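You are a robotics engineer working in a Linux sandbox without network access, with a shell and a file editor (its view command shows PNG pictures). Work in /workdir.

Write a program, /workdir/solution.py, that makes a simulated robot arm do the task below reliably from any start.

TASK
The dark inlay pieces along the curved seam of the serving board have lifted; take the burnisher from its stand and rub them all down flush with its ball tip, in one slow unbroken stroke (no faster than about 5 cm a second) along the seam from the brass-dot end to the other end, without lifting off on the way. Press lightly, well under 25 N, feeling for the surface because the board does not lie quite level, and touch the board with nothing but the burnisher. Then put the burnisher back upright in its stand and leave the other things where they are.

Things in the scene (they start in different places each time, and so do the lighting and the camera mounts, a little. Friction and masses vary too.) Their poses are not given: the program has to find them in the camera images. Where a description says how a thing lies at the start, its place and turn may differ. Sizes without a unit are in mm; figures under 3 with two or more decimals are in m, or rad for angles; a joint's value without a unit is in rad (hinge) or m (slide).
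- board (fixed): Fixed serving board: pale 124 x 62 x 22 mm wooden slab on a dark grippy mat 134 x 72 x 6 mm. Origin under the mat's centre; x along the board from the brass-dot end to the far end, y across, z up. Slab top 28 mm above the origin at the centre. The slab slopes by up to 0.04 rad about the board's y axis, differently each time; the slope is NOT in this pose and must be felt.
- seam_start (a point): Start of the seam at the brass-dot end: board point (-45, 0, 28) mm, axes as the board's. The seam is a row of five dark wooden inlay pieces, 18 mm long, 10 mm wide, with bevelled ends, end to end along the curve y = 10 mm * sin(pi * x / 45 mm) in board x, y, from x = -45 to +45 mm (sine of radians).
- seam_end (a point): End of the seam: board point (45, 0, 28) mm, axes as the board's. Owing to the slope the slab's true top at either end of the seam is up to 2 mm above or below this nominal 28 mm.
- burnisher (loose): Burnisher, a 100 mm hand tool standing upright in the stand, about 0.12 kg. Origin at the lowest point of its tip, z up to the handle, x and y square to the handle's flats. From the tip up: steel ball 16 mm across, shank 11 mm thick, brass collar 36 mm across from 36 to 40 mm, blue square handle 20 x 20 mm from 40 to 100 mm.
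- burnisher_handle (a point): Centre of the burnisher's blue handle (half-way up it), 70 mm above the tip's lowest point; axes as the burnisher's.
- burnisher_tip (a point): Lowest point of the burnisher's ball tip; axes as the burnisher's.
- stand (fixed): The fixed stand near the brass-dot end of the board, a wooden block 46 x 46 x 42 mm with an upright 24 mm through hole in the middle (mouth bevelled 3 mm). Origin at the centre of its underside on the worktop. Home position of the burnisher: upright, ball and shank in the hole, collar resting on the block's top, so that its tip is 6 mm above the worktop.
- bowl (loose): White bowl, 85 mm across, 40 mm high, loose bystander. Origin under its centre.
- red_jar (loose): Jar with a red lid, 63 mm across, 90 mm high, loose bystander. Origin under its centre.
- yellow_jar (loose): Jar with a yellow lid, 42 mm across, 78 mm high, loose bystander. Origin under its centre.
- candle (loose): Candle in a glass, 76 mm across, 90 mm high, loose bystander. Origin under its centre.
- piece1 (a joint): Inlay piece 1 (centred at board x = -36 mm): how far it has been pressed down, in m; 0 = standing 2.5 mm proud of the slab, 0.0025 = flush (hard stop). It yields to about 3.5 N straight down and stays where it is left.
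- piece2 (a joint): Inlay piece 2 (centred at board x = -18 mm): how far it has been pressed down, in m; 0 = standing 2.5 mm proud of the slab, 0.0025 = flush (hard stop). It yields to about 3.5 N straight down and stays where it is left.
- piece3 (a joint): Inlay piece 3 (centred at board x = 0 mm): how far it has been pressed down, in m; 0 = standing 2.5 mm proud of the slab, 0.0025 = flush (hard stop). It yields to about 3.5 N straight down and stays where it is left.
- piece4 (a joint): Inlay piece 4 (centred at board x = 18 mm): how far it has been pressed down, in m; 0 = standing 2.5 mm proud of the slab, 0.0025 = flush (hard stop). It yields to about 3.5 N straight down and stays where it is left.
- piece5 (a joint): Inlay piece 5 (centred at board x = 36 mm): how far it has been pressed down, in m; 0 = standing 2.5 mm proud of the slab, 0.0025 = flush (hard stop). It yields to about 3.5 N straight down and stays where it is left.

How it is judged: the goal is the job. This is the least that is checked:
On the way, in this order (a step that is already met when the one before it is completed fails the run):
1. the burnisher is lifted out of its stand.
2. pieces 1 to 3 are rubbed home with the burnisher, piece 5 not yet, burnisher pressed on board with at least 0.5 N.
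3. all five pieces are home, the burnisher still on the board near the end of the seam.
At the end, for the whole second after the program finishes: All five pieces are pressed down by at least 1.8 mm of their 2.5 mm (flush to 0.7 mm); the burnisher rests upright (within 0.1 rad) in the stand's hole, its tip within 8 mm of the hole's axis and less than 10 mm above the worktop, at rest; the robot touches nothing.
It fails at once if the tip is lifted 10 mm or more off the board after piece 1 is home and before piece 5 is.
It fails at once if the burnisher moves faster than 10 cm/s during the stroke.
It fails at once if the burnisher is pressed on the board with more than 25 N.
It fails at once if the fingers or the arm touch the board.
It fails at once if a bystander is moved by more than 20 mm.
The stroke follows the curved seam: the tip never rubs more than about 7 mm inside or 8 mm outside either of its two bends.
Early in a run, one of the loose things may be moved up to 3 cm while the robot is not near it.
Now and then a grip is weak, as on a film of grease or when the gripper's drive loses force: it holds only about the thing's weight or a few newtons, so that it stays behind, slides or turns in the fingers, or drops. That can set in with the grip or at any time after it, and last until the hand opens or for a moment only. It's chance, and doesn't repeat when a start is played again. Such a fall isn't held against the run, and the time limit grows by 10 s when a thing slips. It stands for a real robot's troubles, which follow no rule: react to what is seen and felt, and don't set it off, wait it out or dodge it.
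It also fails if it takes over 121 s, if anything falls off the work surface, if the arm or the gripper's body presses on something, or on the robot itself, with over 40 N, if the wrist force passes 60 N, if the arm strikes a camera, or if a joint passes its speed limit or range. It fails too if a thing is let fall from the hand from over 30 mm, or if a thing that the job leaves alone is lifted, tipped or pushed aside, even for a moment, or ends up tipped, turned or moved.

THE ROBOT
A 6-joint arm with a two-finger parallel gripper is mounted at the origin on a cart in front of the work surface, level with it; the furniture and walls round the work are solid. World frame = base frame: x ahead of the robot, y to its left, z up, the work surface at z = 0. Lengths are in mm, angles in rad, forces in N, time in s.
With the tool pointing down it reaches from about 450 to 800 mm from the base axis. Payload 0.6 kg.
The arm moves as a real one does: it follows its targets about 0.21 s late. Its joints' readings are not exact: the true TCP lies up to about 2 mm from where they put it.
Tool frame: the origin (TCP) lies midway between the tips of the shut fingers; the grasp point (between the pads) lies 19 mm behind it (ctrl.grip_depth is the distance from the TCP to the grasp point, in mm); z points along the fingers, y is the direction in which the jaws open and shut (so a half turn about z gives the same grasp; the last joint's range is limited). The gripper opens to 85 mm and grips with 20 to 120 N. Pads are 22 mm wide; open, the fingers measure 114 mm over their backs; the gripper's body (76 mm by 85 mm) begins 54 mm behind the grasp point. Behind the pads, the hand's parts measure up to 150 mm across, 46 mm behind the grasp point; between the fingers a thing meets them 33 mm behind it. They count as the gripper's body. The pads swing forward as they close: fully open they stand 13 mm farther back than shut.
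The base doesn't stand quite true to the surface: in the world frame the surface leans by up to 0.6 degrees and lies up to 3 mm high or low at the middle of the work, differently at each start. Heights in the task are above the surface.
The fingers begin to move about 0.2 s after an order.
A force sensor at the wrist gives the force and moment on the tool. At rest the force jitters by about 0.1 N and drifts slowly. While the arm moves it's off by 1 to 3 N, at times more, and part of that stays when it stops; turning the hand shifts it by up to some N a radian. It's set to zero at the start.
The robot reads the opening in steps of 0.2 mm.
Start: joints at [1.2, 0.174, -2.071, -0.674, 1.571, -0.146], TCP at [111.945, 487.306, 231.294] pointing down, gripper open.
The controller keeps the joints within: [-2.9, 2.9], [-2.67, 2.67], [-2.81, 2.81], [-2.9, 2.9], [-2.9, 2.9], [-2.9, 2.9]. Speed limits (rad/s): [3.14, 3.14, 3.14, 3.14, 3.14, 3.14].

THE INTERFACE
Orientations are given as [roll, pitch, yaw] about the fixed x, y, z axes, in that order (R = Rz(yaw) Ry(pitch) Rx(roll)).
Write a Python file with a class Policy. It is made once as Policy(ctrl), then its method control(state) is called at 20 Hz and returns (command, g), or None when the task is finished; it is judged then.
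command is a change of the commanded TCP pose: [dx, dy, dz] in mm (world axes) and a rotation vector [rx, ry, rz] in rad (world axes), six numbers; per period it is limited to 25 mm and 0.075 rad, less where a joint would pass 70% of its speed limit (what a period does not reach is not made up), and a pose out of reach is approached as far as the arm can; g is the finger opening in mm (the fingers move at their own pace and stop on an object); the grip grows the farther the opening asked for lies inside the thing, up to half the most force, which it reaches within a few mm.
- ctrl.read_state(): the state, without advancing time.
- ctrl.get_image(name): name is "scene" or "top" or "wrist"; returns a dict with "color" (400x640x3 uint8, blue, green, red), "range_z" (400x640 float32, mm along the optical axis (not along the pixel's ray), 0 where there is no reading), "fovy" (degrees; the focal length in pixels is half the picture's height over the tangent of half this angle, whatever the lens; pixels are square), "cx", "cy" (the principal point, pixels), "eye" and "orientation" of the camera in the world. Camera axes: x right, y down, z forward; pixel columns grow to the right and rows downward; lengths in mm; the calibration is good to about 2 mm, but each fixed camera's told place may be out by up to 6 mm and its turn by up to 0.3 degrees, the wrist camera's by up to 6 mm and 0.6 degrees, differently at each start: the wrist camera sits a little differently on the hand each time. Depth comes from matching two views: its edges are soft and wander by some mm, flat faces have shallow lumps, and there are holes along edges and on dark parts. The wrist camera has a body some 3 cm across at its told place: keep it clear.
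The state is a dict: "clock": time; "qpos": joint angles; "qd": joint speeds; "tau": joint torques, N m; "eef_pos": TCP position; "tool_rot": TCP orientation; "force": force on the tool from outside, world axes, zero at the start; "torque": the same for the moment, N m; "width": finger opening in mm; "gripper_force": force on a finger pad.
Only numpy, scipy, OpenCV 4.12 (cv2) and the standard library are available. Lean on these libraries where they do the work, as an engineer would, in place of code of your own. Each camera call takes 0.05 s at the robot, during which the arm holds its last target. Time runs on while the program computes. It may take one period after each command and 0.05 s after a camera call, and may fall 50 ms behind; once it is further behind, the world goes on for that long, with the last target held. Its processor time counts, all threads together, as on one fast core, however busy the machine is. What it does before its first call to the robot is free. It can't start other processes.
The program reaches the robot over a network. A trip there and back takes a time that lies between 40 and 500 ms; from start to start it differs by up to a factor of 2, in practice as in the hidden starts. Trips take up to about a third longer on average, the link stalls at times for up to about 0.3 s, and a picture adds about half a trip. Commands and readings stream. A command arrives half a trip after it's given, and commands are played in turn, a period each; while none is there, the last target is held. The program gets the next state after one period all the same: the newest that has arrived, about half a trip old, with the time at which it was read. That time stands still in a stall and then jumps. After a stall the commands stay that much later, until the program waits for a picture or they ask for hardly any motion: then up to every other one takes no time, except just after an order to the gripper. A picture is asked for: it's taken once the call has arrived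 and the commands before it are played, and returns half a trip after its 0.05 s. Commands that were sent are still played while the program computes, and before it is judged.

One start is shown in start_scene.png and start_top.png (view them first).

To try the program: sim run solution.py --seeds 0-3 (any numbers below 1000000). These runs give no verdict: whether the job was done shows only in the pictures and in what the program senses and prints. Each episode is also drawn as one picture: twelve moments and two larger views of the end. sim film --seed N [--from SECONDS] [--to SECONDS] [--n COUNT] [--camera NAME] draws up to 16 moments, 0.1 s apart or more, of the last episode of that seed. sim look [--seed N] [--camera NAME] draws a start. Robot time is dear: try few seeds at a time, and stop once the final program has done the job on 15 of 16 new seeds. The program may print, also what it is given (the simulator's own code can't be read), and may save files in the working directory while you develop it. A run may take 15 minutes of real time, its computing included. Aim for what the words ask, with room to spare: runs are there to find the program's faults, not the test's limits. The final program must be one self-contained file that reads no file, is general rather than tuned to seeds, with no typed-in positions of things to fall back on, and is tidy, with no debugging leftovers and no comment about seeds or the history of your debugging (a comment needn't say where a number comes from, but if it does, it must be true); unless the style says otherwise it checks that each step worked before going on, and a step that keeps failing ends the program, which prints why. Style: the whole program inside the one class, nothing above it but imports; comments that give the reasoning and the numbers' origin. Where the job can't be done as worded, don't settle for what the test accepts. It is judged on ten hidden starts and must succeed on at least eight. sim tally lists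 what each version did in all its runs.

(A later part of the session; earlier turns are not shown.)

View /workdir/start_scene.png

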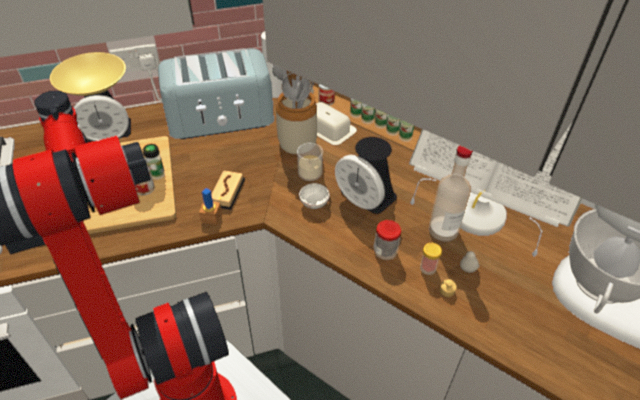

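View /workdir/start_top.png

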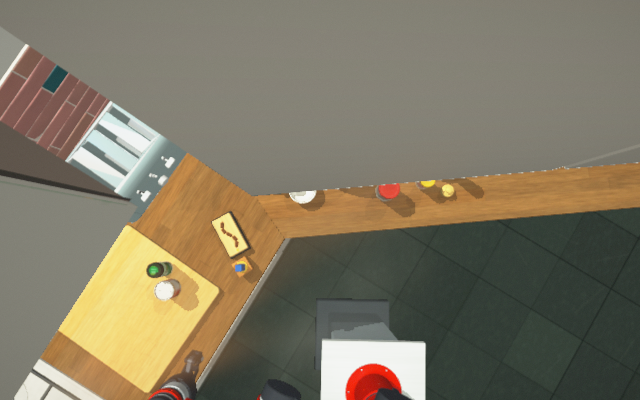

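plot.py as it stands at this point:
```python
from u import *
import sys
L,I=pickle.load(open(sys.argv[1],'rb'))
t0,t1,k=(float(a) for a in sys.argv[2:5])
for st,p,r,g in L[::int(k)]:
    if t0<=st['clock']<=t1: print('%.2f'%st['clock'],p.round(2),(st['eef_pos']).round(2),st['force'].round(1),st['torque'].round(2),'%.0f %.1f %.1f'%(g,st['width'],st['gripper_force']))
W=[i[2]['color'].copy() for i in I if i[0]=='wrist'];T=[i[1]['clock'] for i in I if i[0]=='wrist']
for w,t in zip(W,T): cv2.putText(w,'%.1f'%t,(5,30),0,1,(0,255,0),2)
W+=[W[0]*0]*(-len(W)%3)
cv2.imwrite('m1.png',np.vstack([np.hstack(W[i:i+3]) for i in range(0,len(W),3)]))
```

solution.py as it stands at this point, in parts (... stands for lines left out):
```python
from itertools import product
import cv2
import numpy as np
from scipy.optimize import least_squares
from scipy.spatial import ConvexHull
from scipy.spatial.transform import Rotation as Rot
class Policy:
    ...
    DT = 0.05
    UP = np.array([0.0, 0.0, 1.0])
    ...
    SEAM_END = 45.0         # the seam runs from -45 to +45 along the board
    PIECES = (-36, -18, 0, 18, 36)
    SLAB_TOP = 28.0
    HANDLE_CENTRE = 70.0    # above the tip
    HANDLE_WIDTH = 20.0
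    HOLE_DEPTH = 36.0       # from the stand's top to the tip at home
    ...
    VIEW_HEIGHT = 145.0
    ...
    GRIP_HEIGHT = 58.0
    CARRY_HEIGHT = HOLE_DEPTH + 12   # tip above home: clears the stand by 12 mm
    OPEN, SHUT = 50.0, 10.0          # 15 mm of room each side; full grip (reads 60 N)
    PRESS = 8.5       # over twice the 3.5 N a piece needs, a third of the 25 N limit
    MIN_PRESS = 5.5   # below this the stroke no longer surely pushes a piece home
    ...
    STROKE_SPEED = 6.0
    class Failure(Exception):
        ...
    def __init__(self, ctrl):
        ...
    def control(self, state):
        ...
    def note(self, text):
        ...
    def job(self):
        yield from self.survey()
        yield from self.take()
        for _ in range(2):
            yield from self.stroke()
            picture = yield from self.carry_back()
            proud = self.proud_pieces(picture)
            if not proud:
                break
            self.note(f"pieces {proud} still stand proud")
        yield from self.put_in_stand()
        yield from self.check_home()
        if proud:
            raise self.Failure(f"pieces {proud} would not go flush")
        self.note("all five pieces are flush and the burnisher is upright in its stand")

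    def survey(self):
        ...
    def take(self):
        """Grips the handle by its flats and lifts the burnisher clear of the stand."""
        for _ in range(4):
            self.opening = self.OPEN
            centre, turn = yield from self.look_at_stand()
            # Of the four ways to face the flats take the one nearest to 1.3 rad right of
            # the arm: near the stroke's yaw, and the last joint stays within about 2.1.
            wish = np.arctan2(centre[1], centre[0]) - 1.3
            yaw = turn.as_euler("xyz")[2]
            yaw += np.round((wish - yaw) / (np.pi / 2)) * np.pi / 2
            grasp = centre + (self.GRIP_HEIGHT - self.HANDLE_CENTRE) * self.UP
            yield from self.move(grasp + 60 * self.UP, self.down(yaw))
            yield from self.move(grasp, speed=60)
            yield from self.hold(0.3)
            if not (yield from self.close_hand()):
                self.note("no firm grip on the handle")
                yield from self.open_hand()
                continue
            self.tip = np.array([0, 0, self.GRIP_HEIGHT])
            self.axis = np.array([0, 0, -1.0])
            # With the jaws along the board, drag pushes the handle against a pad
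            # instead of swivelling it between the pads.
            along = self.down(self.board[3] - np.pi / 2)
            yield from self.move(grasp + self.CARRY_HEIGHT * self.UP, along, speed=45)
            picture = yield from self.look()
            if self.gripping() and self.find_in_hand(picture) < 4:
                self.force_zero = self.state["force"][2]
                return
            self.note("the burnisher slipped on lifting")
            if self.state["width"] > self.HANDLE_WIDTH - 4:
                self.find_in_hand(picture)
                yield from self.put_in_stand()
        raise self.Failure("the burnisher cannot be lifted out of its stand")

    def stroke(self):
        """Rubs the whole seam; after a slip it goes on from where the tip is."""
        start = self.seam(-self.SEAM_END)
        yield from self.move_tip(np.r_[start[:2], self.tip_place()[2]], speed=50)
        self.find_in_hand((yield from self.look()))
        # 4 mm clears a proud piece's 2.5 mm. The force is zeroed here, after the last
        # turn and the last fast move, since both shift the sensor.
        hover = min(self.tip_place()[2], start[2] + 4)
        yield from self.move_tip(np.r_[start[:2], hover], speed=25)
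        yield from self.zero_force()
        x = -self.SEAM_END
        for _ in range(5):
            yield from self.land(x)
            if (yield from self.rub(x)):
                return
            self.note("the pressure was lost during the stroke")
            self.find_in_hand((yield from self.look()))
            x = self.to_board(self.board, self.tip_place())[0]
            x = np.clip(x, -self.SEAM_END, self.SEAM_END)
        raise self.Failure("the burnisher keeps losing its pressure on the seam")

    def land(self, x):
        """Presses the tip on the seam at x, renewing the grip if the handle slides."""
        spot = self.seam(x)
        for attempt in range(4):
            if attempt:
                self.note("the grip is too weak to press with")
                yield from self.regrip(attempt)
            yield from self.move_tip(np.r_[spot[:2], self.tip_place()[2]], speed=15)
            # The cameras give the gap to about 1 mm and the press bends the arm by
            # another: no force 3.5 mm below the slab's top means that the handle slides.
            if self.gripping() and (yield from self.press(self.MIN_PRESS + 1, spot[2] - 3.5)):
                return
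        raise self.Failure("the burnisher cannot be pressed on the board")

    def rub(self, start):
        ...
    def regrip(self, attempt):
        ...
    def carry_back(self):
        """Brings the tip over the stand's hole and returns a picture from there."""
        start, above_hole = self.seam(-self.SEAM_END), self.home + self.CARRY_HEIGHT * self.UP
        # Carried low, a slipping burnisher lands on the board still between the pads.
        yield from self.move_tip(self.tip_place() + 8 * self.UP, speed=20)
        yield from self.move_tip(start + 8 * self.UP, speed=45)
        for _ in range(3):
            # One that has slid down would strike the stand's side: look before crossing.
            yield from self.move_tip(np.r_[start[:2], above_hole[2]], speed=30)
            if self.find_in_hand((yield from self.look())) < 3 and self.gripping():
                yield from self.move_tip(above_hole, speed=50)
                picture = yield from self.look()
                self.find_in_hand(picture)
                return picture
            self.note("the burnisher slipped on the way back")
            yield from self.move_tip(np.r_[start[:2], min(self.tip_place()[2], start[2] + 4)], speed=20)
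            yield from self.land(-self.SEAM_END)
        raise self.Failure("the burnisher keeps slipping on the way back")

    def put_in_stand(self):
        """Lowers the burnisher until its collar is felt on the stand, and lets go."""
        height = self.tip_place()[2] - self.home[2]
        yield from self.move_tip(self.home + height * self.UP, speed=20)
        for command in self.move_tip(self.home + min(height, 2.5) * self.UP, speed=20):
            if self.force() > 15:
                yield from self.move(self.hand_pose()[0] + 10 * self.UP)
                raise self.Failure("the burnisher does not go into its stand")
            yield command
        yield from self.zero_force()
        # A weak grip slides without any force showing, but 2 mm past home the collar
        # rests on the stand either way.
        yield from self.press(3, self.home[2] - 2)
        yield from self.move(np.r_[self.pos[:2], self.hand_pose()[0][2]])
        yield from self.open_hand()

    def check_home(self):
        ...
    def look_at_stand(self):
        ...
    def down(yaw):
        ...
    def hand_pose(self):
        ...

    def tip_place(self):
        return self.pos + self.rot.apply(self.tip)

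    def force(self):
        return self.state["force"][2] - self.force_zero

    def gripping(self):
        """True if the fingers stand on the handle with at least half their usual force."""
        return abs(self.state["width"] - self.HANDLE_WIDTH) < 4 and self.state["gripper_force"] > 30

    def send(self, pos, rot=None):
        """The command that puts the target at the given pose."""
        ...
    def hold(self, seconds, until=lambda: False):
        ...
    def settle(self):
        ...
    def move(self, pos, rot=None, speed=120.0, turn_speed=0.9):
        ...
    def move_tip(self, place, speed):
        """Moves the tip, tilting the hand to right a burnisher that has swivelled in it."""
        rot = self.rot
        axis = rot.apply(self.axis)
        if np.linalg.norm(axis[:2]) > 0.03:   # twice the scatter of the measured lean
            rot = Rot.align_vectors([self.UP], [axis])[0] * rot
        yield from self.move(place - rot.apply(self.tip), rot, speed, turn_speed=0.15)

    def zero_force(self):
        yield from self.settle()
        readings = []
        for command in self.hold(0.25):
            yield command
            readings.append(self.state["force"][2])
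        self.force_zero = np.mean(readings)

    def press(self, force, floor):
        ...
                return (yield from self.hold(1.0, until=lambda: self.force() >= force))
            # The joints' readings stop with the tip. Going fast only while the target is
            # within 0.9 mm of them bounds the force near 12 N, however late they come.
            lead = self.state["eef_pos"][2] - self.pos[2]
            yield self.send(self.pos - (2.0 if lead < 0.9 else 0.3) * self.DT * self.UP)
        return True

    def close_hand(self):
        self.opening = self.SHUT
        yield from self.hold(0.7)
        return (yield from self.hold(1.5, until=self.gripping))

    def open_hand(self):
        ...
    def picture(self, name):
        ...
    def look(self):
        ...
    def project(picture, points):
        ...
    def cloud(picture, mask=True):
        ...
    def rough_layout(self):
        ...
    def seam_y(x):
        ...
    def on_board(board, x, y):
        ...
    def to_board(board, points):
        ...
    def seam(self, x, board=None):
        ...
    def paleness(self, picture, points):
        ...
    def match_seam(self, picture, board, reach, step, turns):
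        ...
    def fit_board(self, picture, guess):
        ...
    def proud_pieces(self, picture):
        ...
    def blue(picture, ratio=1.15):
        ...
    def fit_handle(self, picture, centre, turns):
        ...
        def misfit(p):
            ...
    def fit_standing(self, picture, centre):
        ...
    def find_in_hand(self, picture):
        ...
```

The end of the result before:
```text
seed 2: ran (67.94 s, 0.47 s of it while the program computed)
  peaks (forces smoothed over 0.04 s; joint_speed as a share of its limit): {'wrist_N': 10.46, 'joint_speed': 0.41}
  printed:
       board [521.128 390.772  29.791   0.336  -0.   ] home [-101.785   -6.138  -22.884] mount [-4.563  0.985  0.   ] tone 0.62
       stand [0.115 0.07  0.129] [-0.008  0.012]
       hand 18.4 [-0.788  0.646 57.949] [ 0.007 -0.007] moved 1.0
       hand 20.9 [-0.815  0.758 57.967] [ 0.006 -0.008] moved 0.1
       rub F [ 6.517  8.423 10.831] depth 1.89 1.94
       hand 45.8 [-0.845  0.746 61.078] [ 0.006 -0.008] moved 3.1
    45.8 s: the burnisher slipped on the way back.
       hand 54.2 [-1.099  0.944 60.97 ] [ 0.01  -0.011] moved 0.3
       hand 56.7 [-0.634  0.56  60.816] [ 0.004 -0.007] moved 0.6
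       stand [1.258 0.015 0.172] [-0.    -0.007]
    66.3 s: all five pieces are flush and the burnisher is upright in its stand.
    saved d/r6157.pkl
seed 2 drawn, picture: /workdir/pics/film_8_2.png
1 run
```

```bash
cd /workdir; python3 plot.py d/r6157.pkl 20.5 26 2;python3 plot.py d/r6157.pkl 58 65 5; sim run dbg.py --seeds 3-6
```

View /workdir/pics/film_8_2.png

```text
21.00 [479.52 375.41 112.44] [479.64 375.28 112.97] [-2.1  0.2 -1.2] [-0.01 -0.03 -0.  ] 10 19.2 61.9
21.07 [479.53 375.41 110.82] [479.66 375.28 112.98] [-2.1  0.2 -1.1] [-0.03 -0.02 -0.  ] 10 19.2 61.9
21.17 [479.54 375.41 108.44] [479.66 375.28 112.98] [-2.1  0.1 -1.1] [-0.03 -0.01  0.  ] 10 19.2 61.9
21.29 [479.55 375.41 105.55] [479.66 375.28 112.97] [-2.   0.3 -1.3] [-0.01 -0.01 -0.01] 10 19.2 61.9
21.41 [479.57 375.41 102.4 ] [479.72 375.32 113.05] [-2.1  0.1 -1. ] [-0.01 -0.01 -0.01] 10 19.9 8.5
21.51 [479.59 375.41  99.25] [479.67 375.29 112.88] [-2.   0.4 -1.2] [-0.01 -0.04 -0.01] 10 19.2 64.1
21.54 [479.6  375.41  96.36] [479.68 375.29 112.79] [-1.9  0.5 -1.1] [-0.01 -0.02 -0.01] 10 19.2 64.1
21.57 [479.62 375.42  93.98] [479.62 375.25 112.54] [-2.4  0.1 -1.3] [-0.01 -0.02 -0.01] 10 19.2 64.1
21.68 [479.62 375.42  92.36] [479.8  375.37 111.51] [-2.3  0.1 -0.9] [-0.   -0.01 -0.02] 10 19.2 64.1
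21.88 [479.63 375.42  91.77] [479.92 375.44 107.01] [-1.8 -0.8 -0.5] [-0.02 -0.01 -0.02] 10 19.2 64.1
22.01 [479.63 375.42  91.77] [479.82 375.39 103.84] [-1.6 -0.1 -0.8] [-0.02 -0.02 -0.02] 10 19.2 64.1
22.05 [479.63 375.42  91.77] [479.91 375.43 102.82] [-1.7 -0.2 -0.7] [ 0.01 -0.01 -0.  ] 10 19.2 64.1
22.12 [479.63 375.42  91.77] [479.87 375.4  100.87] [-2.   0.1 -0.6] [-0.01 -0.03 -0.01] 10 19.2 64.1
22.22 [479.63 375.42  91.77] [479.71 375.31  97.83] [-1.7  0.3 -1. ] [-0.01 -0.02 -0.  ] 10 19.2 64.1
22.34 [479.63 375.42  91.77] [479.8  375.26  95.  ] [-1.7  0.2 -0.9] [-0.01 -0.02 -0.03] 10 19.2 64.1
22.50 [479.63 375.42  91.77] [479.75 375.23  92.56] [-2.4 -0.1 -1.5] [-0.02 -0.01 -0.01] 10 19.2 64.1
22.59 [479.63 375.42  91.77] [479.81 375.27  92.11] [-2.1 -0.1 -1.2] [-0.01 -0.02 -0.  ] 10 19.2 64.1
22.69 [479.63 375.42  91.77] [479.89 375.32  92.  ] [-2.1 -0.1 -1.4] [-0.02 -0.02  0.01] 10 19.2 64.1
22.75 [479.63 375.42  91.77] [479.89 375.32  91.94] [-2.2  0.1 -1.1] [-0.01 -0.02  0.01] 10 19.2 64.1
22.85 [479.63 375.42  91.77] [479.86 375.3   91.86] [-2.1  0.  -1.2] [-0.03 -0.02 -0.  ] 10 19.2 64.1
22.94 [479.63 375.42  91.77] [479.85 375.3   91.81] [-2.2  0.1 -1.1] [-0.03 -0.   -0.02] 10 19.2 64.1
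23.04 [479.63 375.42  91.77] [479.84 375.3   91.79] [-2.1  0.2 -1.1] [-0.02 -0.03 -0.01] 10 19.2 64.1
23.20 [479.63 375.42  91.77] [479.84 375.29  91.76] [-2.2  0.3 -0.8] [-0.02 -0.01 -0.01] 10 19.2 64.1
23.31 [479.63 375.42  91.57] [479.83 375.29  91.76] [-2.2  0.1 -0.9] [-0.01 -0.    0.01] 10 19.2 64.1
23.41 [479.63 375.42  91.37] [479.83 375.29  91.75] [-2.2  0.2 -0.9] [-0.02  0.01 -0.01] 10 19.2 64.1
23.51 [479.63 375.42  91.17] [479.82 375.29  91.74] [-2.3  0.2 -0.8] [ 0.   -0.   -0.02] 10 19.2 64.1
23.60 [479.63 375.42  90.97] [479.82 375.29  91.74] [-2.5  0.1 -0.8] [-0.01 -0.01  0.01] 10 19.2 64.1
23.70 [479.63 375.42  90.77] [479.82 375.29  91.74] [-2.3  0.1 -0.6] [-0.01 -0.01 -0.01] 10 19.2 64.1
23.78 [479.63 375.42  90.74] [479.82 375.29  91.74] [-2.3  0.  -0.7] [-0.02 -0.01 -0.  ] 10 19.2 64.1
23.88 [479.63 375.42  90.71] [479.83 375.3   91.7 ] [-2.2 -0.  -0.4] [-0.02  0.03 -0.02] 10 19.2 64.2
23.99 [479.63 375.42  90.68] [479.86 375.35  91.64] [-2.8 -0.1  0.1] [-0.07  0.12 -0.  ] 10 19.2 64.5
24.09 [479.63 375.42  90.65] [479.9  375.41  91.59] [-3.2 -0.   1.1] [-0.11  0.24 -0.02] 10 19.2 64.7
24.19 [479.63 375.42  90.62] [479.95 375.49  91.54] [-3.4 -0.5  2.2] [-0.16  0.37 -0.02] 10 19.2 64.8
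24.30 [479.63 375.42  90.42] [479.97 375.54  91.39] [-3.7 -0.3  2.5] [-0.16  0.39 -0.01] 10 19.2 64.9
24.40 [479.63 375.42  90.22] [479.96 375.54  91.17] [-3.5 -0.4  2.4] [-0.12  0.34 -0.02] 10 19.2 64.9
24.48 [479.63 375.42  90.1 ] [479.96 375.53  91.05] [-3.4 -0.1  2.6] [-0.09  0.32 -0.01] 10 19.2 64.9
24.58 [479.63 375.42  89.99] [479.95 375.52  90.95] [-3.1 -0.3  2.5] [-0.09  0.26 -0.02] 10 19.2 64.9
24.70 [479.63 375.42  89.96] [479.94 375.51  90.88] [-2.8  0.   2.4] [-0.05  0.22  0.  ] 10 19.2 64.9
24.80 [479.63 375.42  89.84] [479.94 375.51  90.81] [-2.8  0.2  2.5] [-0.04  0.19 -0.02] 10 19.2 64.9
24.90 [479.63 375.42  89.73] [479.94 375.51  90.68] [-3.   0.1  3. ] [-0.02  0.23 -0.01] 10 19.2 64.9
24.98 [479.63 375.42  89.7 ] [479.95 375.51  90.62] [-3.3 -0.3  3.8] [-0.06  0.31 -0.01] 10 19.2 64.9
25.06 [479.63 375.42  89.67] [479.95 375.52  90.59] [-3.6 -0.3  4.2] [-0.1   0.39 -0.02] 10 19.2 64.9
25.20 [479.63 375.42  89.65] [479.98 375.54  90.53] [-4.2 -0.5  5.4] [-0.2   0.54 -0.  ] 10 19.2 65.3
25.27 [480.33 375.22  89.65] [479.99 375.55  90.5 ] [-4.4 -0.8  6.1] [-0.24  0.62 -0.02] 10 19.2 65.4
25.38 [481.04 375.02  89.64] [480.01 375.57  90.48] [-4.8 -0.9  6.4] [-0.3   0.72  0.01] 10 19.2 65.4
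25.48 [481.74 374.83  89.64] [480.06 375.63  90.47] [-5.1 -0.9  6.9] [-0.27  0.71 -0.01] 10 19.2 65.5
25.57 [482.44 374.63  89.63] [480.08 375.65  90.45] [-5.  -1.1  7.1] [-0.3   0.76 -0.01] 10 19.2 65.5
25.65 [483.15 374.44  89.63] [480.12 375.68  90.46] [-5.  -0.8  6.9] [-0.27  0.75 -0.02] 10 19.2 65.5
25.75 [483.85 374.26  89.63] [480.12 375.69  90.45] [-5.3 -1.   7.3] [-0.29  0.77 -0.01] 10 19.2 65.5
25.88 [484.55 374.07  89.63] [480.14 375.7   90.42] [-5.5 -1.3  8.1] [-0.35  0.86 -0.02] 10 19.2 65.6
58.15 [427.8 351.   90.2] [427.98 350.89 107.9 ] [-2.2  0.5 -1.2] [-0.02 -0.02 -0.01] 10 19.2 64.7
58.34 [427.8  351.    83.35] [428.   350.9  103.56] [-2.1  0.1 -0.8] [-0.02 -0.02 -0.01] 10 19.2 64.7
58.64 [427.8  351.    77.36] [428.02 350.92  96.14] [-1.7  0.8 -0.7] [-0.02 -0.01  0.  ] 10 19.2 64.7
58.81 [427.8  351.    72.85] [428.01 350.9   91.46] [-2.8  0.7 -0.8] [-0.01 -0.02 -0.  ] 10 19.2 64.7
59.12 [427.8  351.    70.45] [428.   350.9   83.06] [-2.1  0.6 -1.4] [-0.02 -0.01 -0.02] 10 19.2 64.7
59.34 [427.8  351.    70.22] [428.   350.89  77.72] [-2.6  0.5 -1.1] [-0.02 -0.02 -0.02] 10 19.2 64.7
59.62 [427.8  351.    70.22] [427.98 350.88  72.72] [-2.2  0.2 -1.3] [-0.01 -0.02 -0.02] 10 19.2 64.7
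59.89 [427.8  351.    70.22] [427.96 350.87  70.51] [-2.3  0.4 -1.1] [-0.02 -0.01 -0.01] 10 19.2 64.7
60.12 [427.8  351.    70.22] [428.   350.89  70.28] [-2.3  0.5 -1.3] [-0.02 -0.04 -0.03] 10 19.2 64.7
60.38 [427.8  351.    70.22] [427.97 350.88  70.2 ] [-2.1  0.3 -1.2] [-0.02 -0.02 -0.01] 10 19.2 64.7
60.64 [427.8  351.    69.72] [427.96 350.87  70.17] [-2.3  0.4 -1.3] [-0.01 -0.02 -0.02] 10 19.2 64.7
60.88 [427.8  351.    69.22] [427.95 350.87  70.17] [-2.3  0.5 -1.2] [-0.01 -0.02 -0.03] 10 19.2 64.7
61.15 [427.8  351.    68.98] [427.97 350.88  69.96] [-2.2  0.4 -1.3] [-0.03 -0.   -0.01] 10 19.2 64.7
61.33 [427.8  351.    68.65] [427.99 350.89  69.62] [-2.   0.4 -1.2] [-0.03 -0.01 -0.01] 10 19.2 64.7
61.59 [427.8  351.    68.23] [427.92 350.85  69.18] [-2.2  0.2 -1.2] [-0.03 -0.01 -0.01] 10 19.2 64.7
61.88 [427.8  351.    67.99] [427.94 350.86  68.87] [-2.2  0.4 -1. ] [-0.02 -0.01 -0.01] 10 19.2 64.7
62.14 [427.8  351.    67.49] [427.96 350.88  68.42] [-2.1  0.5 -1.1] [-0.01 -0.01 -0.01] 10 19.2 64.7
62.34 [427.8  351.    67.24] [428.   350.9   68.25] [-2.1  0.7 -0.9] [-0.02 -0.02 -0.01] 10 19.2 64.7
62.57 [427.8  351.    67.17] [428.17 351.    68.23] [-2.4  0.4  0. ] [-0.06  0.02 -0.03] 10 19.2 64.7
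62.88 [427.8  351.    67.92] [428.54 351.25  68.19] [-2.9 -0.1  3.5] [-0.12  0.13 -0.01] 10 19.2 64.8
63.08 [427.8  351.    68.19] [428.63 351.34  68.17] [-3.3 -0.3  5.6] [-0.2   0.2  -0.01] 50 19.2 65.1
63.27 [427.8  351.    68.19] [428.68 351.38  68.16] [-3.6 -0.3  6. ] [-0.2   0.22 -0.03] 50 19.2 65.1
63.62 [427.8  351.    68.19] [428.68 351.36  68.17] [-2.   0.5  4.4] [-0.01 -0.08 -0.  ] 50 19.2 65.1
63.88 [427.8  351.    70.34] [427.09 350.38  66.9 ] [-2.2  0.5 -0.2] [-0.02 -0.01 -0.01] 50 49.9 0.0
64.15 [427.8  351.    89.83] [427.43 350.56  67.62] [-2.   0.4 -0.1] [-0.01 -0.01 -0.02] 50 49.9 0.0
64.39 [427.8  351.   117.96] [427.76 350.8   68.18] [-2.1  0.4 -0.3] [-0.01 -0.02 -0.01] 50 49.9 0.0
64.61 [427.8  351.   140.33] [427.66 350.71  75.43] [-2.3  0.8 -0.1] [-0.02 -0.02 -0.02] 50 49.9 0.0
64.86 [427.25 351.31 145.  ] [428.46 351.23  97.11] [-1.9  1.1  0.8] [ 0.01 -0.02 -0.04] 50 49.9 0.0
seed 3: ran (65.75 s, 0.43 s of it while the program computed)
  peaks (forces smoothed over 0.04 s; joint_speed as a share of its limit): {'wrist_N': 10.05, 'joint_speed': 0.41}
  printed:
       board [506.069 432.775  30.786   0.585   0.045] home [-103.591    0.763  -23.727] mount [ 0.226 -0.667 -0.   ] tone 0.65
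       stand [-0.125 -0.085  0.136] [-0.03  -0.003]
       hand 19.5 [ 0.036  0.698 58.212] [-0.005  0.006] moved 0.7
       hand 22.4 [ 0.403  0.674 58.105] [-0.009  0.007] moved 0.4
       rub F [ 7.432  8.896 11.006] depth -1.54 -1.10
       hand 50.9 [-0.076  0.723 58.33 ] [-0.003  0.006] moved 0.5
       hand 53.7 [ 0.295  0.486 58.131] [-0.008  0.007] moved 0.5
       stand [0.428 0.883 0.175] [-0.041  0.005]
    64.1 s: all five pieces are flush and the burnisher is upright in its stand.
    saved d/r9952.pkl
seed 4: ran (68.48 s, 0.46 s of it while the program computed)
  peaks (forces smoothed over 0.04 s; joint_speed as a share of its limit): {'wrist_N': 9.97, 'joint_speed': 0.41}
  printed:
       board [469.438 469.923  28.271   0.332  -0.009] home [-103.852    6.891  -22.029] mount [ 0.814 -0.68  -0.   ] tone 0.63
       stand [-0.377  0.155  0.209] [0.002 0.   ]
       hand 21.6 [ 0.047  0.565 58.717] [-0.002  0.011] moved 0.9
       hand 24.5 [-0.42   0.507 58.407] [0.003 0.009] moved 0.6
       rub F [ 6.642  8.4   11.045] depth -1.61 -1.61
       hand 53.3 [-0.391  0.675 58.539] [0.003 0.007] moved 0.2
       hand 56.0 [-0.01   0.241 58.279] [-0.002  0.011] moved 0.6
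       stand [0.56  0.849 0.079] [ 0.001 -0.004]
    66.8 s: all five pieces are flush and the burnisher is upright in its stand.
    saved d/r2661.pkl
seed 5: ran (63.24 s, 0.45 s of it while the program computed)
  peaks (forces smoothed over 0.04 s; joint_speed as a share of its limit): {'wrist_N': 10.92, 'joint_speed': 0.41}
  printed:
       board [503.411 448.512  29.193   0.428   0.042] home [-103.501   -1.793  -23.057] mount [4.187 1.256 0.   ] tone 0.63
       stand [-0.312 -0.07   0.04 ] [-0.008 -0.008]
       hand 18.6 [ 0.357  0.035 58.285] [-0.008  0.009] moved 0.5
       hand 21.2 [ 0.274  0.017 58.186] [-0.007  0.009] moved 0.1
       rub F [ 6.586  8.456 10.917] depth -1.71 -1.63
       hand 48.9 [ 0.452 -0.038 58.287] [-0.009  0.01 ] moved 0.2
       hand 51.6 [ 0.378 -0.099 58.194] [-0.009  0.009] moved 0.1
       stand [0.473 0.687 0.042] [-0.006 -0.002]
    61.6 s: all five pieces are flush and the burnisher is upright in its stand.
    saved d/r9239.pkl
seed 6: ran (60.75 s, 0.43 s of it while the program computed)
  peaks (forces smoothed over 0.04 s; joint_speed as a share of its limit): {'wrist_N': 10.44, 'joint_speed': 0.41}
  printed:
       board [465.132 438.024  35.599   0.489  -0.041] home [-102.946    5.35   -21.284] mount [-1.015  1.227  0.   ] tone 0.64
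       stand [0.108 0.446 0.14 ] [-0.003  0.007]
       hand 18.6 [ 0.167  1.435 57.991] [-0.002 -0.   ] moved 1.4
       hand 21.1 [-0.343  1.302 57.703] [ 0.003 -0.002] moved 0.6
       rub F [ 6.561  8.38  11.005] depth -0.26 -0.18
       hand 47.4 [ 0.528  0.94  57.788] [-0.008  0.003] moved 0.9
       hand 50.1 [ 0.04   0.984 57.644] [-0.001  0.001] moved 0.5
       stand [1.396 1.008 0.146] [-0.009 -0.001]
    59.2 s: all five pieces are flush and the burnisher is upright in its stand.
    saved d/r6812.pkl
seed 3 drawn, picture: /workdir/pics/film_12_3.png
seed 4 drawn, picture: /workdir/pics/film_12_4.png
seed 5 drawn, picture: /workdir/pics/film_12_5.png
seed 6 drawn, picture: /workdir/pics/film_12_6.png
4 run
```

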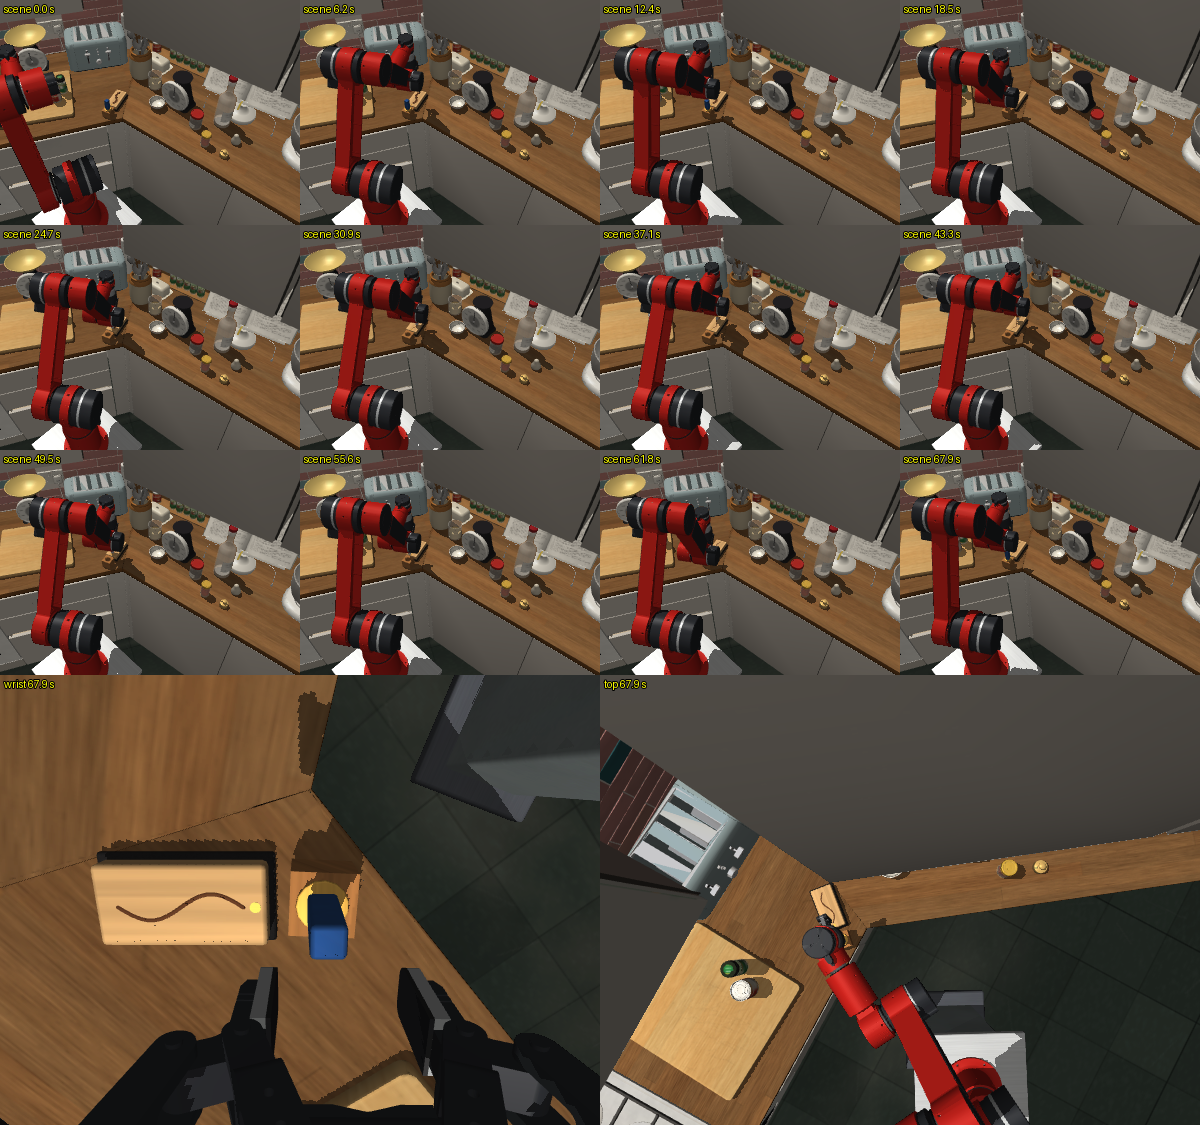

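```bash
cd /workdir; python3 - <<'E'
s=open('solution.py').read()
def rep(a,b):
    global s
    assert s.count(a)==1,a
    s=s.replace(a,b)
def between(a,b,new):
    global s
    i=s.index(a);j=s.index(b,i);s=s[:i]+new+s[j:]
rep('"""Grips the handle by its flats and lifts the burnisher clear of the stand."""','"""Grips the handle by its flats and brings the tip over the seam\'s start."""')
between("            if self.gripping() and self.find_in_hand(picture) < 4:","        x = -self.SEAM_END\n",'''            if self.gripping() and self.find_in_hand(picture) < 4:
                yield from self.shift_tip(self.seam(-self.SEAM_END), speed=55)
                picture = yield from self.look()
                if not self.hand_empty():
                    self.find_in_hand(picture)
                    return
            self.note("the burnisher slipped on lifting")
            if not self.hand_empty():
                self.find_in_hand(picture)
                yield from self.put_in_stand()
        raise self.Failure("the burnisher cannot be lifted out of its stand")

    def stroke(self):
        """Rubs the whole seam; after a slip it goes on from where the tip is."""
        yield from self.approach()
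''')
rep("    def land(self, x):",'''    def approach(self):
        """Lowers the tip from carrying height to just above the seam's start."""
        start = self.seam(-self.SEAM_END)
        yield from self.shift_tip(start, speed=55)
        yield from self.zero_force()
        # All of it by feel: the burnisher may slide down in the fingers at any time and
        # meet the board early. 4 mm clears a proud piece's 2.5 mm.
        yield from self.lower(3, start[2] + 4, lead=1.3)
        self.find_in_hand((yield from self.look()))

    def land(self, x):''')
rep("yield from self.move_tip(np.r_[spot[:2], self.tip_place()[2]], speed=15)","yield from self.shift_tip(spot, speed=15)")
rep("""                yield from self.move_tip(above_hole, speed=50)
                picture = yield from self.look()
                self.find_in_hand(picture)
""","""                yield from self.move_tip(above_hole, speed=55)
                picture = yield from self.look()
                if not self.hand_empty():
                    self.find_in_hand(picture)
""")
rep("            yield from self.move_tip(np.r_[start[:2], min(self.tip_place()[2], start[2] + 4)], speed=20)\n","            yield from self.approach()\n")
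rep("""        yield from self.put_in_stand()
        yield from self.check_home()""","""        if not self.hand_empty():   # one that slips out over the hole falls home by itself
            yield from self.put_in_stand()
        yield from self.check_home()""")
between("        height = self.tip_place()[2] - self.home[2]","        # A weak grip slides without",'''        yield from self.shift_tip(self.home, speed=20)
        # The ball has 7 mm of room at the hole's mouth and its place is known to 2 mm,
        # so the first half goes by sight. The rest goes by feel in case of a slip.
        height = min(self.tip_place()[2] - self.home[2], self.HOLE_DEPTH / 2)
        yield from self.move_tip(self.home + height * self.UP, speed=30)
        yield from self.zero_force()
        if (yield from self.lower(4, self.home[2] + 3, lead=2.5)):
            self.note("the collar met the stand early")
''')
rep("    def gripping(self):",'''    def hand_empty(self):
        return self.state["width"] < self.HANDLE_WIDTH - 4

    def gripping(self):''')
between("    def zero_force(self):","    def close_hand",'''    def shift_tip(self, place, speed):
        """Moves the tip over a place, keeping its height."""
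        yield from self.move_tip(np.r_[place[:2], self.tip_place()[2]], speed)

    def zero_force(self):
        """Turns and fast moves shift the sensor, so it is zeroed before each descent."""
        yield from self.settle()
        readings = []
        for command in self.hold(0.25):
            yield command
            readings.append(self.state["force"][2])
        # Drift and the tool's weight make up a few N; more is a contact, not an offset.
        if np.mean(readings) < 5:
            self.force_zero = np.mean(readings)

    def lower(self, force, floor, lead):
        """Lowers the tip until it feels `force` (True) or is sent to z = floor (False).

        The joints' readings stop with the tip, and the arm then gives about 1 mm per 10 N.
        Creeping whenever the target is `lead` mm below the readings thus keeps the force
        near 10 N times `lead`, although the readings come late.
        """
        while self.force() < force:
            if self.tip_place()[2] < floor:
                return False
            ahead = self.state["eef_pos"][2] - self.pos[2]
            speed = 2.5 * lead if ahead < lead else 0.3
            yield self.send(self.pos - speed * self.DT * self.UP)
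        return True

    def press(self, force, floor):
        """As lower, gently, and waiting at the floor for the late readings."""
        yield from self.lower(force, floor, lead=0.9)
        return (yield from self.hold(1.0, until=lambda: self.force() >= force))

''')
open('solution.py','w').write(s)
E
cat > inj.txt <<'E'

_B2 = Policy
class Policy(_B2):
    armed = True; weak = False; t0 = None
    def arm(s, ph):
        if ph == PHASE and s.armed: s.armed = False; s.t0 = s.state['clock'] + DELAY
    def rub(s, x): s.arm('rub'); return (yield from super().rub(x))
    def approach(s): s.arm('approach'); return (yield from super().approach())
    def carry_back(s): s.arm('back'); return (yield from super().carry_back())
    def close_hand(s): s.arm('close'); return (yield from super().close_hand())
    def gripping(s): return super().gripping() or (HIDE and s.weak and not s.hand_empty())
    def control(s, st):
        r = super().control(st)
        if r is None: return r
        if s.t0 and st['clock'] > s.t0: s.t0 = None; s.weak = True; print('INJECT', st['clock'])
        if r[1] > 24: s.weak = False
        return r[0], (G if s.weak else r[1])
E
inj(){ (cat solution.py harness.txt inj.txt; echo "PHASE,DELAY,HIDE,G='$1',$2,$3,$4") > inj.py; sim run inj.py --seeds $5; }; declare -f inj > inj.sh
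inj rub 5 True 20.0 7;  python3 plot.py $(ls -t d/r*.pkl|head -1) 38 62 4
```

```text
seed 7: stopped at 121.01 s: out of time (121.01 s, 0.33 s of it while the program computed)
  peaks (forces smoothed over 0.04 s; joint_speed as a share of its limit): {'wrist_N': 10.66, 'joint_speed': 0.41}
  printed:
       board [533.248 402.291  35.96    0.41    0.028] home [-99.3   -10.084 -23.786] mount [-0.137 -1.772 -0.   ] tone 0.61
       stand [-0.551  0.469  0.099] [ 0.    -0.011]
       hand 19.9 [-0.772  0.006 58.584] [0.017 0.001] moved 1.0
       hand 22.4 [-0.674 -0.008 58.618] [0.015 0.002] moved 0.1
       hand 36.5 [-0.899 -0.025 58.603] [0.017 0.001] moved 0.2
    INJECT 46.8583
       rub F [ 4.033  7.883 10.04 ] depth -2.38 -2.53
    48.0 s: the pressure was lost during the stroke.
       hand 49.5 [ 1.176 -0.19  57.37 ] [-0.007  0.003] moved 2.4
       rub F [5.922 7.274 8.559] depth -2.55 -2.66
    53.0 s: the pressure was lost during the stroke.
       hand 54.4 [ 9.587 -0.381 56.22 ] [-0.12   0.005] moved 8.5
    58.3 s: the grip is too weak to press with.
       hand 59.7 [18.594 -0.864 53.392] [-0.247  0.011] moved 9.5
       hand 63.5 [19.729 -0.406 53.361] [-0.326  0.007] moved 1.2
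       rub F [ 6.528  8.615 10.768] depth -3.04 -2.97
       hand 78.4 [19.937 -0.365 53.495] [-0.327  0.007] moved 0.3
       hand 80.9 [19.806 -0.508 53.358] [-0.328  0.008] moved 0.2
    80.9 s: pieces [3] still stand proud.
       hand 96.7 [19.391 -0.363 53.591] [-0.322  0.007] moved 0.5
       rub F [6.601 8.636 9.674] depth -2.87 -2.87
seed 7 drawn, picture: /workdir/pics/film_13_7.png
1 run
38.14 [462.54 460.19  84.99] [458.67 456.    86.01] [1.2 2.2 6.9] [-0.16  0.3  -0.05] 10 19.2 62.7
38.38 [463.46 461.2   84.98] [459.91 456.84  85.96] [1.8 2.3 6.4] [-0.15  0.23 -0.05] 10 19.2 62.6
38.56 [464.37 462.25  84.96] [460.85 457.52  85.91] [1.7 2.5 6.4] [-0.15  0.21 -0.06] 10 19.2 62.6
38.73 [465.26 463.34  84.95] [461.73 458.19  85.86] [1.6 2.2 6.5] [-0.2   0.28 -0.04] 10 19.2 62.6
38.98 [466.15 464.45  84.93] [462.96 459.18  85.81] [1.2 1.9 6.1] [-0.2   0.27 -0.04] 10 19.2 62.6
39.17 [467.02 465.59  84.91] [463.96 459.97  85.81] [1.2 1.9 7.3] [-0.31  0.39 -0.06] 10 19.2 62.6
39.37 [467.89 466.75  84.91] [465.02 460.64  85.82] [0.2 0.8 8.5] [-0.56  0.61 -0.03] 10 19.2 62.9
39.56 [468.76 467.92  84.91] [466.12 461.4   85.81] [0.3 0.6 8.6] [-0.6   0.59 -0.05] 10 19.2 62.9
39.70 [469.62 469.1   84.91] [466.9  462.05  85.8 ] [0.8 0.6 8.5] [-0.6   0.51 -0.06] 10 19.2 62.9
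39.92 [470.49 470.28  84.91] [468.01 463.22  85.8 ] [1.  1.1 7.7] [-0.5   0.35 -0.05] 10 19.2 62.9
40.08 [471.35 471.46  84.91] [468.77 464.15  85.8 ] [1.1 1.7 7.4] [-0.4   0.27 -0.05] 10 19.2 62.8
40.30 [472.21 472.63  84.9 ] [469.81 465.52  85.82] [1.9 1.5 7. ] [-0.32  0.16 -0.04] 10 19.2 62.7
40.48 [473.08 473.79  84.89] [470.6  466.61  85.81] [1.8 1.5 6.8] [-0.31  0.17 -0.05] 10 19.2 62.7
40.68 [473.96 474.93  84.88] [471.45 467.79  85.79] [2.1 1.7 7. ] [-0.3   0.17 -0.06] 10 19.2 62.7
40.88 [474.85 476.04  84.87] [472.29 468.97  85.77] [1.9 1.7 6.9] [-0.28  0.15 -0.04] 10 19.2 62.7
41.13 [475.74 477.13  84.86] [473.34 470.46  85.74] [1.8 2.  6.6] [-0.27  0.18 -0.04] 10 19.2 62.7
41.37 [476.65 478.18  84.85] [474.33 471.84  85.71] [2.2 1.8 6.8] [-0.24  0.15 -0.05] 10 19.2 62.7
41.56 [477.57 479.19  84.83] [475.13 472.94  85.65] [2.1 1.9 6.7] [-0.23  0.17 -0.06] 10 19.2 62.7
41.76 [478.51 480.16  84.82] [475.98 474.01  85.58] [1.5 1.7 7.1] [-0.31  0.21 -0.05] 10 19.2 62.7
41.95 [479.46 481.08  84.81] [476.73 474.91  85.59] [ 0.1 -0.   9.4] [-0.74  0.65 -0.05] 10 19.4 62.9
42.13 [480.43 481.95  84.82] [477.57 475.88  85.59] [0.4 0.2 9. ] [-0.67  0.58 -0.05] 10 19.2 63.0
42.34 [481.42 482.76  84.83] [478.51 477.03  85.58] [0.4 0.5 8.8] [-0.62  0.55 -0.04] 10 19.2 62.9
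42.54 [482.43 483.52  84.83] [479.42 478.13  85.57] [1.1 1.3 8.2] [-0.49  0.44 -0.05] 10 19.2 62.9
42.74 [483.45 484.22  84.83] [480.37 479.17  85.57] [1.4 1.4 7.9] [-0.38  0.36 -0.04] 10 19.2 62.8
42.95 [484.51 484.85  84.83] [481.39 480.19  85.57] [1.4 1.6 7.5] [-0.32  0.31 -0.04] 10 19.2 62.8
43.16 [485.58 485.42  84.82] [482.41 481.12  85.58] [1.7 1.9 7.2] [-0.25  0.26 -0.05] 10 19.2 62.8
43.36 [486.67 485.93  84.81] [483.37 481.96  85.57] [1.4 2.  6.8] [-0.23  0.26 -0.04] 10 19.2 62.8
43.57 [487.79 486.37  84.8 ] [484.37 482.78  85.55] [1.9 2.1 7.2] [-0.21  0.27 -0.05] 10 19.2 62.7
43.73 [488.93 486.75  84.8 ] [485.11 483.38  85.53] [1.5 2.3 7. ] [-0.2   0.29 -0.06] 10 19.2 62.8
43.92 [490.09 487.05  84.79] [486.02 484.15  85.52] [1.5 2.4 7.2] [-0.2   0.26 -0.07] 10 19.2 62.8
44.11 [491.28 487.3   84.78] [486.85 484.82  85.51] [1.8 2.3 7. ] [-0.22  0.27 -0.05] 10 19.2 62.8
44.35 [492.49 487.47  84.76] [487.92 485.68  85.47] [1.5 2.5 6.9] [-0.16  0.26 -0.05] 10 19.2 62.7
44.56 [493.72 487.59  84.75] [488.89 486.32  85.42] [1.1 2.6 7. ] [-0.09  0.27 -0.05] 10 19.2 62.7
44.76 [494.97 487.64  84.75] [489.67 486.87  85.4 ] [-0.2  2.   8.3] [-0.26  0.7  -0.06] 10 19.2 62.8
44.94 [496.24 487.64  84.75] [490.35 487.48  85.38] [-1.   2.6  8.3] [-0.16  0.82 -0.05] 10 19.2 62.9
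45.17 [497.53 487.58  84.75] [491.43 488.06  85.36] [-0.8  2.8  7.9] [-0.05  0.88 -0.06] 10 19.2 62.9
45.31 [498.84 487.46  84.75] [492.16 488.32  85.35] [-1.   2.8  8.4] [ 0.01  0.91 -0.05] 10 19.2 62.9
45.48 [500.16 487.3   84.75] [493.15 488.56  85.34] [-0.7  3.1  8.3] [ 0.07  0.87 -0.05] 10 19.2 62.9
45.77 [501.5  487.09  84.75] [495.03 488.66  85.34] [-0.2  3.6  7.6] [ 0.19  0.74 -0.04] 10 19.2 62.8
45.96 [502.86 486.84  84.75] [496.47 488.49  85.33] [0.4 3.6 7.2] [ 0.22  0.54 -0.06] 10 19.2 62.7
46.09 [504.23 486.55  84.74] [497.49 488.33  85.34] [0.8 3.7 6.6] [ 0.22  0.44 -0.04] 10 19.2 62.7
46.29 [505.61 486.23  84.73] [498.89 488.14  85.34] [0.9 3.6 6.5] [ 0.19  0.37 -0.04] 10 19.2 62.7
46.57 [506.99 485.89  84.72] [500.71 487.89  85.31] [0.9 3.6 6.8] [ 0.17  0.39 -0.04] 10 19.2 62.7
46.77 [508.39 485.52  84.71] [502.05 487.68  85.29] [1.1 3.8 6.8] [ 0.2   0.4  -0.04] 10 19.2 62.7
46.92 [509.79 485.14  84.69] [503.12 487.48  85.29] [1.1 3.9 6.4] [ 0.2   0.38 -0.05] 10 19.2 62.7
47.12 [511.2  484.74  84.68] [504.48 487.21  85.27] [0.9 3.2 6.8] [ 0.18  0.38 -0.05] 10 19.2 62.7
47.27 [512.6  484.34  84.66] [505.5  486.95  85.24] [1.3 3.5 6.3] [ 0.21  0.33 -0.05] 10 19.2 62.6
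47.58 [512.6  484.34  84.66] [507.67 486.32  85.14] [1.  4.  6.4] [ 0.22  0.31 -0.05] 10 19.2 62.6
47.75 [512.6  484.34  84.65] [508.79 486.05  85.1 ] [1.4 3.4 6.5] [ 0.21  0.35 -0.05] 10 19.2 62.6
47.98 [512.6  484.34  84.65] [510.35 485.64  85.08] [1.5 4.  6.5] [ 0.23  0.34 -0.05] 10 19.2 62.6
48.12 [512.6  484.34  84.64] [511.3  485.4   85.07] [1.3 4.1 6.5] [ 0.27  0.35 -0.05] 10 19.2 62.6
48.32 [512.6  484.34  84.83] [512.48 485.07  85.06] [1.1 3.7 6.2] [ 0.25  0.41 -0.06] 10 19.2 62.6
48.52 [512.6  484.34  88.1 ] [512.73 485.    85.05] [1.5 4.1 6.5] [ 0.26  0.39 -0.06] 10 19.2 62.6
48.60 [512.6  484.34  91.94] [512.74 485.    85.05] [1.2 4.1 6.5] [ 0.24  0.39 -0.05] 10 19.2 62.6
48.88 [512.07 484.16  92.66] [512.74 485.    85.04] [1.1 3.9 6.4] [ 0.23  0.41 -0.06] 10 19.2 62.6
49.14 [508.09 482.79  92.77] [512.74 485.01  85.05] [1.2 3.8 6.6] [ 0.23  0.41 -0.04] 10 19.2 62.6
49.38 [500.94 480.32  92.98] [512.68 484.72  85.11] [3.3 4.9 4.3] [ 0.44 -0.16 -0.06] 10 19.2 62.4
49.57 [491.41 477.05  93.26] [511.33 482.46  85.46] [ 3.6  2.8 -1.9] [ 0.08 -0.12 -0.05] 10 19.2 61.9
49.76 [480.35 473.24  93.58] [512.47 483.33  90.47] [ 3.4  3.7 -1.1] [ 0.1  -0.11 -0.06] 10 19.2 61.8
49.97 [468.57 469.18  93.92] [511.47 482.84  92.29] [ 3.1  3.1 -1. ] [ 0.08 -0.12 -0.05] 10 19.2 61.8
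50.13 [456.89 465.16  94.25] [507.08 481.9   92.55] [ 2.7  2.9 -2.4] [ 0.09 -0.11 -0.04] 10 19.2 61.8
50.33 [446.14 461.46  94.57] [499.89 479.77  93.02] [ 2.6  3.7 -1.9] [ 0.09 -0.1  -0.06] 10 19.2 61.8
50.57 [437.13 458.35  94.83] [488.09 475.85  93.5 ] [ 3.7  3.4 -1.7] [ 0.09 -0.1  -0.06] 10 19.2 61.8
50.77 [430.69 456.14  95.01] [476.86 472.01  93.86] [ 3.3  2.9 -1.7] [ 0.09 -0.1  -0.04] 10 19.2 61.8
50.97 [427.64 455.09  95.1 ] [465.17 468.    94.21] [ 3.2  3.3 -2.4] [ 0.08 -0.11 -0.04] 10 19.2 61.8
51.14 [427.51 455.04  97.18] [455.2  464.56  94.5 ] [ 3.3  3.3 -1.9] [ 0.09 -0.1  -0.05] 10 19.2 61.8
51.30 [427.51 455.04 103.88] [446.85 461.68  94.72] [ 2.8  4.2 -1.9] [ 0.1  -0.08 -0.06] 10 19.2 61.8
51.50 [427.51 455.04 110.58] [437.91 458.59  94.95] [ 2.8  3.5 -1.2] [ 0.1  -0.09 -0.04] 10 19.2 61.8
51.77 [427.51 455.04 112.65] [429.92 455.8   95.1 ] [ 3.   3.2 -1.4] [ 0.08 -0.09 -0.05] 10 19.2 61.8
51.98 [427.51 455.04 112.65] [428.01 455.06  95.48] [ 3.   3.7 -1.9] [ 0.11 -0.1  -0.06] 10 19.2 61.8
52.17 [427.51 455.04 112.65] [427.62 454.84  99.35] [ 3.3  3.3 -1.9] [ 0.09 -0.11 -0.05] 10 19.2 61.8
52.36 [427.26 454.99 112.65] [427.46 454.78 105.68] [ 2.6  3.2 -1.7] [ 0.1  -0.09 -0.05] 10 19.2 61.8
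53.36 [421.92 453.83 112.66] [427.62 454.94 112.56] [ 2.9  2.9 -1.4] [ 0.09 -0.09 -0.05] 10 19.2 61.8
53.55 [411.54 451.57 112.69] [427.63 454.95 112.58] [ 3.2  3.1 -1.5] [ 0.09 -0.09 -0.04] 10 19.2 61.8
53.90 [398.64 448.76 112.72] [427.63 454.95 112.58] [ 3.   3.2 -1.5] [ 0.09 -0.09 -0.06] 10 19.2 61.8
54.04 [385.73 445.95 112.74] [427.63 454.96 112.65] [ 3.   3.  -1.6] [ 0.07 -0.09 -0.06] 10 19.2 61.8
54.15 [375.35 443.69 112.77] [427.55 455.08 112.85] [ 3.   3.3 -1.7] [ 0.09 -0.09 -0.07] 10 19.2 61.8
54.47 [370.02 442.53 112.78] [419.02 453.15 112.75] [ 3.2  3.2 -1.3] [ 0.08 -0.11 -0.07] 10 19.2 61.8
54.73 [369.77 442.48 112.78] [403.8  449.92 112.84] [ 2.5  3.8 -1.4] [ 0.09 -0.1  -0.05] 10 19.2 61.8
54.92 [369.77 442.48 112.78] [392.03 447.38 112.89] [ 2.2  3.4 -0.9] [ 0.09 -0.09 -0.04] 10 19.2 61.8
55.08 [369.77 442.48 112.78] [382.69 445.34 112.9 ] [ 3.4  3.4 -1.4] [ 0.09 -0.08 -0.04] 10 19.2 61.8
56.08 [369.23 442.7  112.78] [369.91 442.4  112.72] [ 3.1  3.4 -1.6] [ 0.1  -0.11 -0.06] 10 19.2 61.8
56.30 [369.23 442.7  111.88] [369.9  442.39 112.72] [ 3.   3.4 -1.7] [ 0.09 -0.09 -0.05] 10 19.2 61.8
56.58 [369.23 442.7  109.39] [369.89 442.39 112.72] [ 3.2  3.4 -1.6] [ 0.1  -0.1  -0.04] 10 19.2 61.8
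56.76 [369.23 442.7  105.63] [369.89 442.39 112.72] [ 3.1  3.3 -1.8] [ 0.09 -0.09 -0.06] 10 19.2 61.8
56.89 [369.23 442.7  100.92] [369.81 442.41 112.69] [ 2.9  3.1 -1.6] [ 0.09 -0.1  -0.04] 10 19.2 61.8
57.19 [369.23 442.7   95.57] [369.6  442.82 112.91] [ 3.1  3.1 -1.3] [ 0.08 -0.09 -0.05] 10 19.2 61.8
57.40 [369.23 442.7   89.9 ] [369.44 442.68 110.25] [ 3.1  3.2 -2. ] [ 0.09 -0.1  -0.04] 10 19.2 61.8
57.53 [369.23 442.7   84.23] [369.43 442.68 107.87] [ 3.1  3.4 -1.7] [ 0.08 -0.08 -0.06] 10 19.2 61.8
57.82 [369.23 442.7   78.89] [369.4  442.65 101.71] [ 3.6  3.4 -2. ] [ 0.1  -0.1  -0.06] 10 19.2 61.8
58.00 [369.23 442.7   74.17] [369.4  442.65  96.94] [ 3.1  3.2 -1.7] [ 0.1  -0.1  -0.05] 10 19.2 61.8
58.18 [369.23 442.7   70.41] [369.4  442.65  91.85] [ 2.4  3.1 -1.4] [ 0.09 -0.09 -0.06] 10 19.2 61.8
58.38 [369.23 442.7   67.92] [369.41 442.65  86.2 ] [ 3.4  3.  -2. ] [ 0.09 -0.09 -0.07] 10 19.2 61.8
58.56 [369.23 442.7   67.02] [369.4  442.65  81.4 ] [ 3.2  3.4 -1.1] [ 0.09 -0.1  -0.06] 10 19.2 61.8
58.68 [369.23 442.7   67.02] [369.4  442.64  78.2 ] [ 3.2  3.7 -1.5] [ 0.09 -0.08 -0.05] 10 19.2 61.8
58.96 [369.23 442.7   67.02] [369.39 442.63  72.18] [ 3.   3.1 -1.7] [ 0.1  -0.07 -0.06] 10 19.2 61.8
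59.21 [369.23 442.7   67.02] [369.38 442.62  68.53] [ 2.8  3.6 -1.9] [ 0.12 -0.09 -0.06] 10 19.2 61.8
59.42 [369.23 442.7   67.02] [369.38 442.62  67.24] [ 2.9  3.5 -1.4] [ 0.08 -0.09 -0.06] 10 19.2 61.8
59.58 [369.23 442.7   67.02] [369.4  442.65  67.1 ] [ 3.2  3.3 -1.6] [ 0.09 -0.1  -0.07] 10 19.2 61.8
59.77 [369.23 442.7   66.92] [369.38 442.63  67.02] [ 3.4  3.3 -1.4] [ 0.1  -0.09 -0.05] 10 19.2 61.8
59.98 [369.23 442.7   66.52] [369.36 442.62  66.98] [ 3.1  3.3 -1.6] [ 0.1  -0.09 -0.07] 10 19.2 61.8
60.17 [369.23 442.7   66.12] [369.36 442.61  66.96] [ 3.   3.3 -1.5] [ 0.11 -0.11 -0.04] 10 19.2 61.8
60.31 [369.23 442.7   65.98] [369.36 442.61  66.96] [ 3.1  3.4 -1.4] [ 0.1  -0.1  -0.06] 10 19.2 61.8
60.61 [369.23 442.7   65.83] [369.38 442.62  66.82] [ 2.8  3.4 -1.2] [ 0.09 -0.1  -0.05] 10 19.2 61.8
60.82 [369.23 442.7   65.6 ] [369.37 442.62  66.59] [ 3.   3.4 -1.2] [ 0.09 -0.08 -0.04] 10 19.2 61.8
60.99 [369.23 442.7   65.46] [369.38 442.63  66.38] [ 3.3  3.1 -1.5] [ 0.09 -0.1  -0.05] 10 19.2 61.8
61.23 [369.23 442.7   65.06] [369.26 442.59  65.91] [ 3.   3.4 -1.5] [ 0.09 -0.08 -0.04] 10 19.2 61.8
61.42 [369.23 442.7   64.74] [369.29 442.63  65.74] [ 2.8  3.2 -1.7] [ 0.08 -0.07 -0.06] 10 19.2 61.8
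61.62 [369.23 442.7   64.6 ] [369.29 442.63  65.53] [ 3.   3.1 -1.5] [ 0.08 -0.09 -0.04] 10 19.2 61.8
61.71 [369.23 442.7   64.54] [369.29 442.63  65.45] [ 3.1  3.1 -1.3] [ 0.08 -0.09 -0.04] 10 19.2 61.8
```

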